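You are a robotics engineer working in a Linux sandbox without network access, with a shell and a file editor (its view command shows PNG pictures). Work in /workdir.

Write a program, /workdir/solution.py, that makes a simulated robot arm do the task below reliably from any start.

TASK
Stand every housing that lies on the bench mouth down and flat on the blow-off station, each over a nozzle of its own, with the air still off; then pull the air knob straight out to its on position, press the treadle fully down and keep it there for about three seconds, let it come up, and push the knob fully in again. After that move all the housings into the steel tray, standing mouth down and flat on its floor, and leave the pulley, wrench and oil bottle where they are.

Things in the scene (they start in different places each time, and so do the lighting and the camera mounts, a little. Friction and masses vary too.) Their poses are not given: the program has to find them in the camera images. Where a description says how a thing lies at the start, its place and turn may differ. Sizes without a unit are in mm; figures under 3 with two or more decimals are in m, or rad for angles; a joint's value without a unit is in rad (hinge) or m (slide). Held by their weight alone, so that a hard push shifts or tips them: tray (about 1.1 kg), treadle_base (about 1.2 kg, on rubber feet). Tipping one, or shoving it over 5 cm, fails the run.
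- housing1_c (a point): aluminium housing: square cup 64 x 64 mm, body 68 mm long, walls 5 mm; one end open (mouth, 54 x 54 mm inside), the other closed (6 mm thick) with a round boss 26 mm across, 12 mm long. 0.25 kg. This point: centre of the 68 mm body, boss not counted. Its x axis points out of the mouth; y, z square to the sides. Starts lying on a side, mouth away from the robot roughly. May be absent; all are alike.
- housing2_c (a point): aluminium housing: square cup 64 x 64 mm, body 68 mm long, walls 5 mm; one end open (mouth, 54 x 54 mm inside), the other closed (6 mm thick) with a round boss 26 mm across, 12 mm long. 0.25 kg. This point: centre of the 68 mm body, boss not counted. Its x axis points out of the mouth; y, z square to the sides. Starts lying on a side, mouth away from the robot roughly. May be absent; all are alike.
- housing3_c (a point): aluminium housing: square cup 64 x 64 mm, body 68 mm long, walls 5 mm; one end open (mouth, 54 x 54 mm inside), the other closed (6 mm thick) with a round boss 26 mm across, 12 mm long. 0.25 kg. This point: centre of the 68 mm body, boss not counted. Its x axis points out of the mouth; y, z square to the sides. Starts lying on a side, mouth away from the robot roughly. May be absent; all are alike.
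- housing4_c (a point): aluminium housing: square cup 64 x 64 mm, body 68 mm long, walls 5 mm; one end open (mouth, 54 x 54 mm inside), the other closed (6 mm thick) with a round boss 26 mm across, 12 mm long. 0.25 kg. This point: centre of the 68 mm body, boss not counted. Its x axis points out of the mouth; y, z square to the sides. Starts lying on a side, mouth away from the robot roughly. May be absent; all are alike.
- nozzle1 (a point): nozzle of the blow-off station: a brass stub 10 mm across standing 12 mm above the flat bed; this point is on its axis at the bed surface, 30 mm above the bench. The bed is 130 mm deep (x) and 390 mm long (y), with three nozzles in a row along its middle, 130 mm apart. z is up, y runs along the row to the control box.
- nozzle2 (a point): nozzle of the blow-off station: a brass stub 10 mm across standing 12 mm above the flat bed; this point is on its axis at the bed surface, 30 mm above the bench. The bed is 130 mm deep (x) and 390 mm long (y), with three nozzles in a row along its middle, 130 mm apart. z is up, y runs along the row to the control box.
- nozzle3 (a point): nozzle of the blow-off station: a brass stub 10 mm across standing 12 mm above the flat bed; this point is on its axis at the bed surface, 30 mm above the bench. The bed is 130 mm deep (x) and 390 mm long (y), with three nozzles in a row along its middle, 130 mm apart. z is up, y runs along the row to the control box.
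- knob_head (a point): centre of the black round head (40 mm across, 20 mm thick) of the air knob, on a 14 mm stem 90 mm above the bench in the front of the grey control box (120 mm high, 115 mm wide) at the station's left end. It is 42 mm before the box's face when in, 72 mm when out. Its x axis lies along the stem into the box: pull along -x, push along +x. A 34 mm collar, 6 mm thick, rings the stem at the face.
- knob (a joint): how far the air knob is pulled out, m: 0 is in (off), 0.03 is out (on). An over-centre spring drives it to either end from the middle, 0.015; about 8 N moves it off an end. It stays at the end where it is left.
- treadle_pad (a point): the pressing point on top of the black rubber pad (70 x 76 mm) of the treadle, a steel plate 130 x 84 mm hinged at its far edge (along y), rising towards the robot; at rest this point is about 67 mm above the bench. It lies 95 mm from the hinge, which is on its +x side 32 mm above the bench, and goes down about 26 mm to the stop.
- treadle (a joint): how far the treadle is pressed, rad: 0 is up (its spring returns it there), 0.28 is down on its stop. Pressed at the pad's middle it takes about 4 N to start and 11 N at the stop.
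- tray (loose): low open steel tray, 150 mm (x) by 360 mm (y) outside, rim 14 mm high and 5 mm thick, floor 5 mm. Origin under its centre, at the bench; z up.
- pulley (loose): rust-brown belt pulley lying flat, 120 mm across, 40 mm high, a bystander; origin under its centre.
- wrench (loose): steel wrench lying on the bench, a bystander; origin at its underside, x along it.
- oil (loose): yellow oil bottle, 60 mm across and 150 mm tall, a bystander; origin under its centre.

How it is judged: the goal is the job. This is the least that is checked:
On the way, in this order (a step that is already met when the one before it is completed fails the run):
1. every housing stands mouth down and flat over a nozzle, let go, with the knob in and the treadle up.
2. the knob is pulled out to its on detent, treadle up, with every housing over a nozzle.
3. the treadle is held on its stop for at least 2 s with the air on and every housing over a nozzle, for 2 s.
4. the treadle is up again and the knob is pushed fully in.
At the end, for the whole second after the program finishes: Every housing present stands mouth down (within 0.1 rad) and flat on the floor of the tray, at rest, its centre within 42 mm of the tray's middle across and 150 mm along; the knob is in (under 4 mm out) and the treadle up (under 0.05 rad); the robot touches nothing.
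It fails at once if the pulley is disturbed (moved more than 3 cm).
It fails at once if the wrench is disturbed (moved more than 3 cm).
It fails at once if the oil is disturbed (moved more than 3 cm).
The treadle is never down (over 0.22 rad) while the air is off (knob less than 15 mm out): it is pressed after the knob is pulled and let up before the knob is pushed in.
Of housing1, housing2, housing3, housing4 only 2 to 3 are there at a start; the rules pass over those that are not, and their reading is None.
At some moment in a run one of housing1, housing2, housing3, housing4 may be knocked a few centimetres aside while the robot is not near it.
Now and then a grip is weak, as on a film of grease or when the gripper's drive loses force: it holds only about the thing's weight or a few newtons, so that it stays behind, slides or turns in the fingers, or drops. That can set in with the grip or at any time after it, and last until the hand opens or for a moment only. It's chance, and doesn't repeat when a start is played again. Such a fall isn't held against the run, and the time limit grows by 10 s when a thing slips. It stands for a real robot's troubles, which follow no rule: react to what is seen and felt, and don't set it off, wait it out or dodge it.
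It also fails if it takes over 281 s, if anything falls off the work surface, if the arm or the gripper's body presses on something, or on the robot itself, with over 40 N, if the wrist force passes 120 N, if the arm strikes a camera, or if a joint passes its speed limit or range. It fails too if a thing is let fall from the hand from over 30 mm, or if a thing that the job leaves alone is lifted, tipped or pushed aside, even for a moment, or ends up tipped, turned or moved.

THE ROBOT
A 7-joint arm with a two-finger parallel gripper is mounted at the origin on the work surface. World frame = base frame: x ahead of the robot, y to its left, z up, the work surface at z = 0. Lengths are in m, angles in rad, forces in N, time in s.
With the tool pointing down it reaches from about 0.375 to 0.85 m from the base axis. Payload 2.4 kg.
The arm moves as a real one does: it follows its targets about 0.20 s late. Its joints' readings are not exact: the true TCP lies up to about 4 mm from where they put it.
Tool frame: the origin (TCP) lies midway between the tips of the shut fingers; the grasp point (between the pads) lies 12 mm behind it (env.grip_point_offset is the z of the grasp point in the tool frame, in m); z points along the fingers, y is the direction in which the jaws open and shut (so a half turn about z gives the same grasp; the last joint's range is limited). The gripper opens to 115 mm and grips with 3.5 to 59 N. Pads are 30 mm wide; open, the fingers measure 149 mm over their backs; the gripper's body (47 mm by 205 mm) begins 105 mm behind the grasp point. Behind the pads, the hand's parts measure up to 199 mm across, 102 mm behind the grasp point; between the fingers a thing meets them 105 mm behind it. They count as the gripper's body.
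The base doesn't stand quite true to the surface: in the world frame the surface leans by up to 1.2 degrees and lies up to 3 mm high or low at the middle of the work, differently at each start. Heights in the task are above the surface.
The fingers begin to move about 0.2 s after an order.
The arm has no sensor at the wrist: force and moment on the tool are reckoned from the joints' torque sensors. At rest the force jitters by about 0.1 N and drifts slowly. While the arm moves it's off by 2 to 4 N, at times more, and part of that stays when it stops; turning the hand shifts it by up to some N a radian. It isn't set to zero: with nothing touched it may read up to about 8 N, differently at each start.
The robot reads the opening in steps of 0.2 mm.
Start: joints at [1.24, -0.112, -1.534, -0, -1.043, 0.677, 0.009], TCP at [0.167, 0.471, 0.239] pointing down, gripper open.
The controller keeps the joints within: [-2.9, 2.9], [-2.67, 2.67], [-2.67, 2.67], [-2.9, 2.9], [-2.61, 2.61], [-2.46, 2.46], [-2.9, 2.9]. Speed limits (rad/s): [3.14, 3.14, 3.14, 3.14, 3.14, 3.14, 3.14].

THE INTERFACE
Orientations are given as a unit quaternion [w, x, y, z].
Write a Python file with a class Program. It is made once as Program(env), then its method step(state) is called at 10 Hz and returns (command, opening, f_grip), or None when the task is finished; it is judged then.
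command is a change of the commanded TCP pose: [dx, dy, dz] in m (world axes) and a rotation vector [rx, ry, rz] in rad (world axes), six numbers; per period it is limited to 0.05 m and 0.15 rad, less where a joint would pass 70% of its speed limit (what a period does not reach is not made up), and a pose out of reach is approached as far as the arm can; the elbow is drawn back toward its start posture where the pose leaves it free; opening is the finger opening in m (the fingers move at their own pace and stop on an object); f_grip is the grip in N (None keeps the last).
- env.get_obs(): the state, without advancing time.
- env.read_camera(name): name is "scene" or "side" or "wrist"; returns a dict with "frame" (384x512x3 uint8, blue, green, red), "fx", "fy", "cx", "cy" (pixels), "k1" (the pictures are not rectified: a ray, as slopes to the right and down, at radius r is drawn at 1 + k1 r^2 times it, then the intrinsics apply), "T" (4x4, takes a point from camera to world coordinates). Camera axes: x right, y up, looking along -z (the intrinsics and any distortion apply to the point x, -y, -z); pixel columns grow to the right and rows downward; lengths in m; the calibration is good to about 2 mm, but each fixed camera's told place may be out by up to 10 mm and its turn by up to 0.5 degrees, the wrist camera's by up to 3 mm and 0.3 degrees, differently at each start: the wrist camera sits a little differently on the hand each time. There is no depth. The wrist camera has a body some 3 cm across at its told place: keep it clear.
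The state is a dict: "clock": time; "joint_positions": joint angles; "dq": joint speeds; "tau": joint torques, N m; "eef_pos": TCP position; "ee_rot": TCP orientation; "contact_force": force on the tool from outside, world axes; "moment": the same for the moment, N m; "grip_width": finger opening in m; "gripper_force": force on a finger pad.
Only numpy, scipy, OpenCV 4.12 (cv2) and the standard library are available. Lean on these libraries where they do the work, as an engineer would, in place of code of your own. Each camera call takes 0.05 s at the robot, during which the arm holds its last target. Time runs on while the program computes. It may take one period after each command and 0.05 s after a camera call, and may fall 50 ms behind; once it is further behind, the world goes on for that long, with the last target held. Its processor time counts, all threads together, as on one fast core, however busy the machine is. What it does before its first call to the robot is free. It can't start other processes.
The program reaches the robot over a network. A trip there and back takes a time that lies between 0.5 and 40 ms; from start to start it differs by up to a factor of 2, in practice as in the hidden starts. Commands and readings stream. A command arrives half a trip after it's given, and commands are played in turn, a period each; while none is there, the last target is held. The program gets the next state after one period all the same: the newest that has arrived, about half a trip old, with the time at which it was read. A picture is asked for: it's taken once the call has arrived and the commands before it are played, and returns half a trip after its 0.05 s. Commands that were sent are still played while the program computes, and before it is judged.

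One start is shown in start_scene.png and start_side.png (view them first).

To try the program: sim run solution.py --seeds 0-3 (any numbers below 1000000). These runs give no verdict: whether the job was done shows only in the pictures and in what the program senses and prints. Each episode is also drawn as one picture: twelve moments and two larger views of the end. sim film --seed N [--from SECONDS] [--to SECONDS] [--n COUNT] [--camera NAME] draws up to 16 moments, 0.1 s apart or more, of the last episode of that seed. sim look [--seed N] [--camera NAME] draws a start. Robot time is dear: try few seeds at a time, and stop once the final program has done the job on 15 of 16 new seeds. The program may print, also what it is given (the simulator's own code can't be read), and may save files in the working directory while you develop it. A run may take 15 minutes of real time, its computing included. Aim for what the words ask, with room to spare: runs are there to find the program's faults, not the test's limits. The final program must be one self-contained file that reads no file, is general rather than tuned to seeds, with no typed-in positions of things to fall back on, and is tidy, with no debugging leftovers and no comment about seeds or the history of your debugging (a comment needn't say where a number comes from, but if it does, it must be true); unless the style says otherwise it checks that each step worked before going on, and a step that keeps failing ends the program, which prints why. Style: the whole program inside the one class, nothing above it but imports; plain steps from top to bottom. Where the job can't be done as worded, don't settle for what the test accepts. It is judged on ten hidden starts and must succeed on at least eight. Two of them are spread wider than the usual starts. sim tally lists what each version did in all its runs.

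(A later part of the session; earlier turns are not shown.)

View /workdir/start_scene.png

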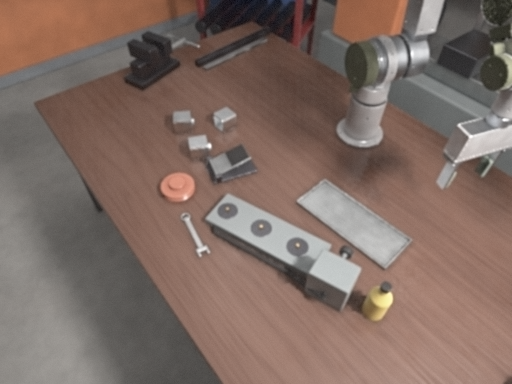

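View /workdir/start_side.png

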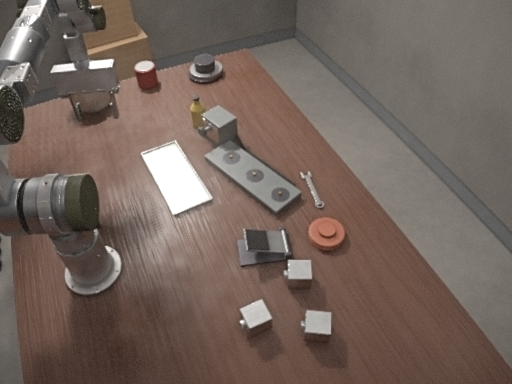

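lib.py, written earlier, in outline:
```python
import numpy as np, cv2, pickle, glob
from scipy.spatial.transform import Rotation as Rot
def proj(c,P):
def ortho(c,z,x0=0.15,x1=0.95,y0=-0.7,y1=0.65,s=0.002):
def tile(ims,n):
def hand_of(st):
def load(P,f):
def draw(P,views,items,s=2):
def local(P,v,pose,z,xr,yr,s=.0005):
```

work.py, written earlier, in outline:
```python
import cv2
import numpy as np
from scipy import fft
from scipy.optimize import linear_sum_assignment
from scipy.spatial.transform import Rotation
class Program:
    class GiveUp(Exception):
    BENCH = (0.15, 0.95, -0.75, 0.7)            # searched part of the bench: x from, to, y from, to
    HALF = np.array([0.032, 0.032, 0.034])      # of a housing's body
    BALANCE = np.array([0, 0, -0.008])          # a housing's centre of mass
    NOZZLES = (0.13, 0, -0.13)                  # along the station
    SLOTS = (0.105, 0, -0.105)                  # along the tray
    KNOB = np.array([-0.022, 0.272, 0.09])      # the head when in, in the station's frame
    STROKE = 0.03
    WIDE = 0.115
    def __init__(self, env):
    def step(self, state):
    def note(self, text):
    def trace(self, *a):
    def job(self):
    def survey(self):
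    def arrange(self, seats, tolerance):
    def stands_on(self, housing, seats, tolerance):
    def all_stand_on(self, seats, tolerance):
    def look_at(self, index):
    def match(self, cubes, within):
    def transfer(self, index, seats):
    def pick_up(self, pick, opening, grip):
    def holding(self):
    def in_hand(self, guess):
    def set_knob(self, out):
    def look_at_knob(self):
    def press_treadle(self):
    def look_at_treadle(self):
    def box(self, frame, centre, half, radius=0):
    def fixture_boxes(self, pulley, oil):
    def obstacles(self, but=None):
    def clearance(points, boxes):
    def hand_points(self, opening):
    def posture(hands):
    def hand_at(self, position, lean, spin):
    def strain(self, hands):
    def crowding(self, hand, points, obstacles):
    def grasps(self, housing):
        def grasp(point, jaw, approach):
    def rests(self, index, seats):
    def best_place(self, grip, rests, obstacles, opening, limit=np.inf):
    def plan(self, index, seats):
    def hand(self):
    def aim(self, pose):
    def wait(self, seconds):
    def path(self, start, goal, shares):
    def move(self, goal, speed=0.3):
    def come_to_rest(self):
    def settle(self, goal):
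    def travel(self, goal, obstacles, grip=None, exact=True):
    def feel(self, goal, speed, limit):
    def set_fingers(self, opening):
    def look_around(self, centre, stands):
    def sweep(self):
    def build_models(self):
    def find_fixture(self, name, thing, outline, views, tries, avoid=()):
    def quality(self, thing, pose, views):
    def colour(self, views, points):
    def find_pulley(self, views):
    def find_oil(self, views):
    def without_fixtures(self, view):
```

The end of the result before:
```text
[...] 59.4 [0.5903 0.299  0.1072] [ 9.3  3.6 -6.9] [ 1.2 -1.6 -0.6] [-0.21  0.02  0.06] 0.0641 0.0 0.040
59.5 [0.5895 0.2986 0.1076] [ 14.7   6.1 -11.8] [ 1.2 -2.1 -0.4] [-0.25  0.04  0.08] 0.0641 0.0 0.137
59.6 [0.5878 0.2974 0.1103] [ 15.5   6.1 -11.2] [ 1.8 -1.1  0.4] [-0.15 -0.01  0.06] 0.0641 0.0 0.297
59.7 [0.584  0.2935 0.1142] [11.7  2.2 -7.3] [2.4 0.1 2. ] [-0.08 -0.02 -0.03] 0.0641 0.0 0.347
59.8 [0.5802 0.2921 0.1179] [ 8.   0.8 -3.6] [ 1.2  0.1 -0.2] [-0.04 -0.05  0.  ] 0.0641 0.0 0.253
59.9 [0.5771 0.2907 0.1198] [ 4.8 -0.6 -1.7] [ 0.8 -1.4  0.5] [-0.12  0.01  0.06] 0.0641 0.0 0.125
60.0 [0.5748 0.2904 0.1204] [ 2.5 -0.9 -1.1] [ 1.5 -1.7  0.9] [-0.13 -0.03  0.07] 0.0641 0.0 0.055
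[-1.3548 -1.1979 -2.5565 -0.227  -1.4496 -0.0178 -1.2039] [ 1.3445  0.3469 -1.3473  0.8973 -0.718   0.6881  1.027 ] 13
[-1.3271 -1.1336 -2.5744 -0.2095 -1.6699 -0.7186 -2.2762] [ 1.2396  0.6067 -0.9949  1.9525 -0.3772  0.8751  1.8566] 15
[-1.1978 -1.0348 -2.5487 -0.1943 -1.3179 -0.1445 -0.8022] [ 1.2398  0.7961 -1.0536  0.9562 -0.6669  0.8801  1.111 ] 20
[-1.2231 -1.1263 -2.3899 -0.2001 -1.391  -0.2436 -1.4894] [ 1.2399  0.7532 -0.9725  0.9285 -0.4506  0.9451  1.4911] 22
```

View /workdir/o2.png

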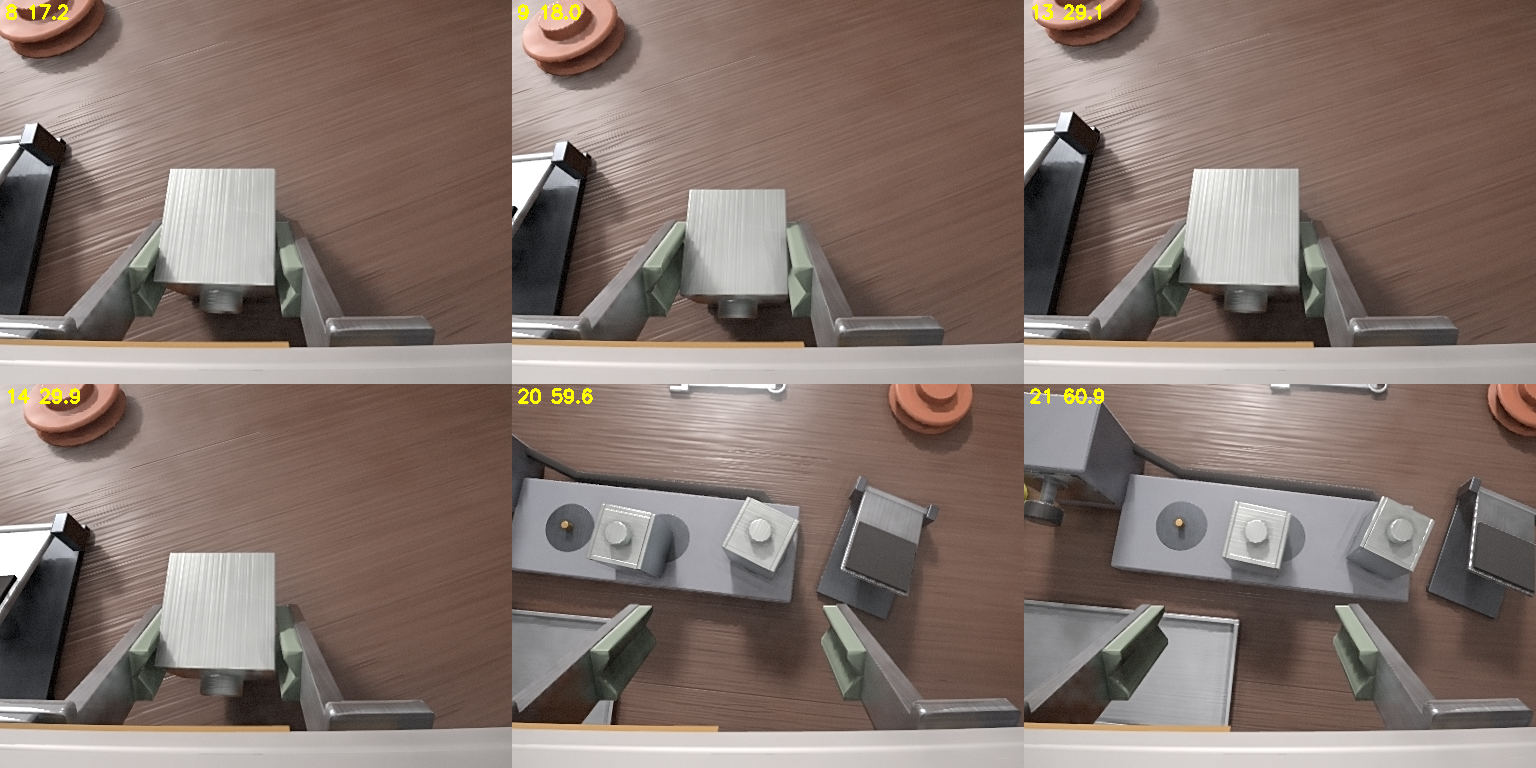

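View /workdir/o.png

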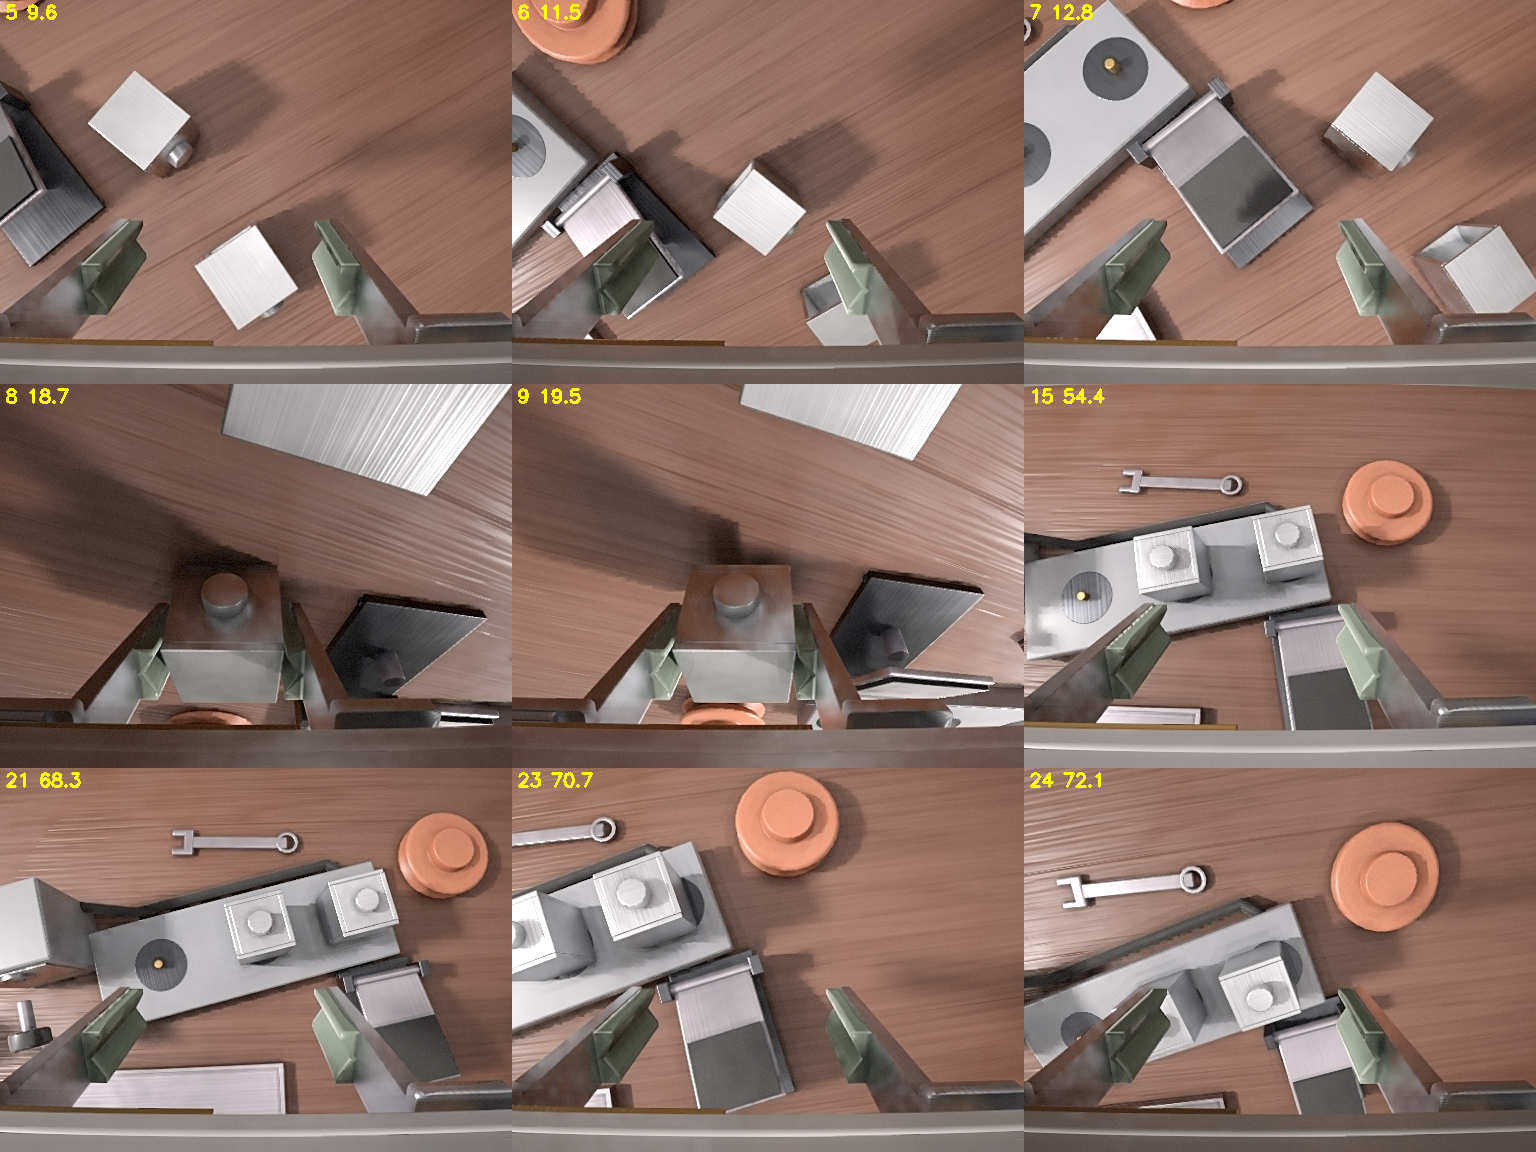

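```bash
cd /workdir; python3 - <<'E'
from lib import *
import work
P=work.Program(None)
for n in (5074,5774,1085,3799):
    d=pickle.load(open('data/run%s.pkl'%n,'rb'));print(n)
    for st,c,o in d['log']:
        t=st['clock']
        if np.abs(st['dq']).max()>1.8 or (n==5774 and 23<t<32 and int(t*10)%3==0): print('%.1f'%t,st['eef_pos'].round(2),st['joint_positions'].round(2),st['dq'].round(1),np.round(P.posture(hand_of(st))[0],2))
E
```

```text
5074
13.9 [ 0.43 -0.26  0.11] [-0.63 -0.57 -2.21  0.11 -0.96  0.11 -0.11] [-1.1  0.  -0.2  1.   0.2 -0.2 -1.8] [ 0.06 -0.44 -0.  ]
14.0 [ 0.44 -0.28  0.11] [-0.74 -0.56 -2.23  0.22 -0.93  0.09 -0.3 ] [-1.1  0.1 -0.2  1.1  0.3 -0.1 -2. ] [ 0.11 -0.48  0.  ]
14.1 [ 0.44 -0.3   0.11] [-0.85 -0.55 -2.25  0.32 -0.9   0.09 -0.49] [-1.   0.2 -0.2  1.1  0.3 -0.  -1.9] [ 0.16 -0.52 -0.  ]
25.9 [ 0.43 -0.26  0.11] [-0.63 -0.56 -2.2   0.12 -0.96  0.11 -0.13] [-1.1  0.  -0.2  1.   0.2 -0.2 -1.9] [ 0.07 -0.43  0.  ]
26.0 [ 0.44 -0.28  0.11] [-0.74 -0.55 -2.22  0.22 -0.94  0.1  -0.33] [-1.1  0.1 -0.2  1.1  0.3 -0.1 -2. ] [ 0.12 -0.47 -0.  ]
26.1 [ 0.44 -0.3   0.11] [-0.85 -0.53 -2.24  0.33 -0.91  0.1  -0.52] [-1.   0.2 -0.2  1.   0.3 -0.  -1.9] [ 0.17 -0.5  -0.  ]
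152.9 [0.23 0.22 0.19] [ 0.83 -1.2  -2.3  -0.04 -1.45  0.2   0.1 ] [ 1.9  0.   0.  -0.7 -0.   0.   1.6] [-0.01 -0.39 -0.  ]
5774
23.2 [ 0.65 -0.    0.13] [-0.37 -0.53 -2.53  1.18 -0.48  0.04 -1.18] [ 0.2  0.1 -0.1  0.6  0.3  0.1 -1.2] [ 0.21 -0.99 -0.  ]
23.5 [0.66 0.02 0.13] [-0.31 -0.51 -2.55  1.34 -0.41  0.05 -1.51] [ 0.1  0.1 -0.1  0.5  0.2  0.  -0.9] [ 0.19 -1.03 -0.  ]
23.8 [0.67 0.03 0.13] [-0.28 -0.49 -2.56  1.45 -0.38  0.06 -1.69] [ 0.   0.  -0.   0.2  0.   0.  -0.3] [ 0.18 -1.05  0.  ]
24.1 [0.67 0.03 0.12] [-0.28 -0.46 -2.57  1.53 -0.38  0.06 -1.79] [-0.   0.1 -0.   0.3 -0.  -0.  -0.3] [ 0.18 -1.06 -0.  ]
24.4 [0.67 0.03 0.11] [-0.29 -0.44 -2.57  1.56 -0.39  0.05 -1.83] [-0.   0.   0.   0.  -0.1 -0.1 -0. ] [ 0.18 -1.05 -0.  ]
24.7 [0.66 0.03 0.11] [-0.3  -0.43 -2.57  1.56 -0.41  0.04 -1.84] [-0.   0.   0.   0.  -0.1 -0.  -0. ] [ 0.18 -1.05  0.  ]
25.0 [0.66 0.03 0.11] [-0.3  -0.43 -2.57  1.57 -0.42  0.03 -1.84] [-0.   0.   0.   0.  -0.1 -0.  -0. ] [ 0.18 -1.05 -0.  ]
25.3 [0.66 0.03 0.11] [-0.31 -0.42 -2.57  1.57 -0.44  0.02 -1.85] [-0.  0.  0.  0. -0. -0. -0.] [ 0.18 -1.05  0.  ]
25.6 [0.67 0.03 0.11] [-0.31 -0.4  -2.57  1.62 -0.44  0.02 -1.9 ] [-0.   0.1  0.   0.2  0.  -0.  -0.3] [ 0.18 -1.05 -0.  ]
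25.9 [0.67 0.03 0.1 ] [-0.31 -0.37 -2.57  1.69 -0.43  0.03 -1.98] [-0.   0.1 -0.   0.2  0.   0.  -0.3] [ 0.18 -1.05 -0.  ]
26.2 [0.66 0.03 0.09] [-0.31 -0.33 -2.57  1.76 -0.43  0.03 -2.07] [-0.   0.1 -0.   0.2  0.   0.  -0.3] [ 0.18 -1.05 -0.  ]
26.5 [0.66 0.03 0.07] [-0.32 -0.3  -2.57  1.84 -0.43  0.04 -2.15] [-0.   0.1  0.   0.2 -0.   0.  -0.3] [ 0.18 -1.05 -0.  ]
26.8 [0.66 0.03 0.06] [-0.32 -0.26 -2.57  1.9  -0.44  0.05 -2.23] [-0.   0.1  0.   0.2 -0.   0.  -0.3] [ 0.18 -1.05 -0.  ]
27.1 [0.67 0.04 0.06] [-0.32 -0.23 -2.57  1.95 -0.46  0.06 -2.28] [-0.  -0.   0.  -0.1 -0.1 -0.   0.1] [ 0.19 -1.06 -0.  ]
27.4 [0.67 0.04 0.06] [-0.32 -0.23 -2.57  1.93 -0.48  0.04 -2.25] [-0.  0.  0. -0. -0. -0.  0.] [ 0.19 -1.05 -0.  ]
27.7 [0.66 0.03 0.06] [-0.33 -0.23 -2.57  1.92 -0.49  0.02 -2.25] [-0.  -0.   0.  -0.  -0.  -0.1  0. ] [ 0.18 -1.05 -0.  ]
28.0 [0.67 0.03 0.06] [-0.33 -0.23 -2.57  1.92 -0.5   0.01 -2.25] [-0. -0.  0. -0. -0. -0. -0.] [ 0.18 -1.05 -0.  ]
28.3 [0.66 0.03 0.08] [-0.34 -0.29 -2.57  1.79 -0.54 -0.04 -2.11] [-0.1 -0.4  0.1 -0.9 -0.3 -0.3  1. ] [ 0.18 -1.05 -0.  ]
28.6 [0.67 0.04 0.13] [-0.36 -0.41 -2.53  1.51 -0.63 -0.12 -1.82] [-0.  -0.2  0.1 -0.6 -0.2 -0.2  0.7] [ 0.18 -1.05 -0.  ]
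28.9 [0.65 0.03 0.13] [-0.39 -0.47 -2.51  1.29 -0.74 -0.21 -1.57] [-0.1 -0.3  0.1 -1.3 -0.7 -0.6  1.4] [ 0.17 -1.01 -0.  ]
29.0 [0.64 0.03 0.13] [-0.4  -0.51 -2.5   1.14 -0.83 -0.28 -1.4 ] [-0.1 -0.3  0.2 -1.6 -1.1 -0.8  1.8] [ 0.16 -0.98 -0.  ]
29.1 [0.62 0.02 0.13] [-0.41 -0.54 -2.47  0.98 -0.95 -0.37 -1.2 ] [ 0.  -0.2  0.4 -1.7 -1.2 -0.9  2. ] [ 0.15 -0.94 -0.  ]
29.2 [0.6  0.01 0.13] [-0.4  -0.56 -2.42  0.81 -1.08 -0.47 -0.99] [ 0.2 -0.1  0.4 -1.7 -1.3 -1.   2.1] [ 0.13 -0.9  -0.  ]
29.3 [ 0.57 -0.    0.12] [-0.37 -0.57 -2.38  0.64 -1.2  -0.56 -0.78] [ 0.4 -0.1  0.4 -1.7 -1.2 -0.9  2.2] [ 0.11 -0.84 -0.  ]
29.4 [ 0.55 -0.01  0.12] [-0.33 -0.57 -2.34  0.48 -1.31 -0.64 -0.56] [ 0.5 -0.   0.4 -1.6 -1.1 -0.7  2.2] [ 0.09 -0.79 -0.  ]
29.5 [ 0.52 -0.02  0.11] [-0.27 -0.57 -2.31  0.32 -1.41 -0.69 -0.34] [ 0.6 -0.1  0.3 -1.5 -0.9 -0.4  2.2] [ 0.07 -0.74 -0.  ]
29.6 [ 0.5  -0.04  0.11] [-0.21 -0.59 -2.29  0.18 -1.5  -0.72 -0.12] [ 0.6 -0.1  0.2 -1.4 -0.8 -0.1  2.1] [ 0.05 -0.68  0.  ]
29.7 [ 0.47 -0.05  0.11] [-0.15 -0.61 -2.27  0.05 -1.57 -0.72  0.08] [ 0.6 -0.2  0.1 -1.1 -0.6  0.2  1.9] [ 0.02 -0.62 -0.  ]
29.8 [ 0.45 -0.07  0.11] [-0.1  -0.63 -2.27 -0.04 -1.61 -0.68  0.26] [ 0.4 -0.2  0.  -0.8 -0.4  0.5  1.6] [-0.01 -0.57 -0.  ]
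30.1 [ 0.39 -0.1   0.11] [-0.04 -0.68 -2.26 -0.18 -1.67 -0.53  0.57] [ 0.1 -0.1  0.  -0.2 -0.   0.4  0.6] [-0.07 -0.45 -0.  ]
30.4 [ 0.37 -0.11  0.11] [-0.03 -0.71 -2.26 -0.21 -1.65 -0.43  0.64] [ 0.  -0.1 -0.1 -0.   0.2  0.2  0. ] [-0.09 -0.42  0.  ]
30.7 [ 0.37 -0.11  0.11] [-0.03 -0.74 -2.28 -0.21 -1.6  -0.37  0.64] [ 0.  -0.1 -0.1 -0.   0.1  0.2  0. ] [-0.09 -0.41 -0.  ]
31.0 [ 0.37 -0.12  0.11] [-0.03 -0.77 -2.3  -0.21 -1.56 -0.32  0.64] [-0.  -0.1 -0.   0.   0.1  0.2 -0. ] [-0.09 -0.42 -0.  ]
31.3 [ 0.37 -0.12  0.11] [-0.03 -0.79 -2.31 -0.21 -1.53 -0.27  0.63] [ 0.  -0.1 -0.  -0.   0.1  0.1 -0. ] [-0.09 -0.42 -0.  ]
31.6 [ 0.37 -0.12  0.11] [-0.03 -0.82 -2.32 -0.21 -1.5  -0.23  0.63] [-0.  -0.1 -0.   0.   0.1  0.1 -0. ] [-0.1  -0.42  0.  ]
31.9 [ 0.37 -0.11  0.11] [-0.03 -0.83 -2.33 -0.21 -1.48 -0.2   0.63] [-0.  -0.1  0.   0.   0.   0.1 -0. ] [-0.09 -0.41  0.  ]
52.8 [ 0.65 -0.09  0.15] [-0.62 -0.31 -2.27  1.05 -0.81 -0.03 -1.44] [ 0.4 -0.3  0.4 -1.6 -0.4 -0.3  2. ] [ 0.33 -0.88  0.  ]
52.9 [ 0.64 -0.08  0.15] [-0.58 -0.34 -2.22  0.89 -0.85 -0.06 -1.24] [ 0.5 -0.2  0.5 -1.7 -0.5 -0.2  2.1] [ 0.3  -0.82 -0.  ]
53.0 [ 0.63 -0.08  0.16] [-0.52 -0.36 -2.16  0.72 -0.9  -0.07 -1.02] [ 0.6 -0.1  0.6 -1.7 -0.5 -0.   2.2] [ 0.27 -0.75 -0.  ]
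53.0 [ 0.62 -0.07  0.16] [-0.45 -0.37 -2.1   0.55 -0.95 -0.06 -0.8 ] [ 0.7 -0.   0.7 -1.6 -0.5  0.2  2.1] [ 0.23 -0.68  0.  ]
1085
3799
52.0 [ 0.34 -0.33  0.11] [-1.13 -0.63 -2.27  0.37 -1.02  0.17 -0.82] [-0.4  0.5 -0.1  1.   0.4 -0.  -1.8] [ 0.22 -0.43 -0.  ]
```

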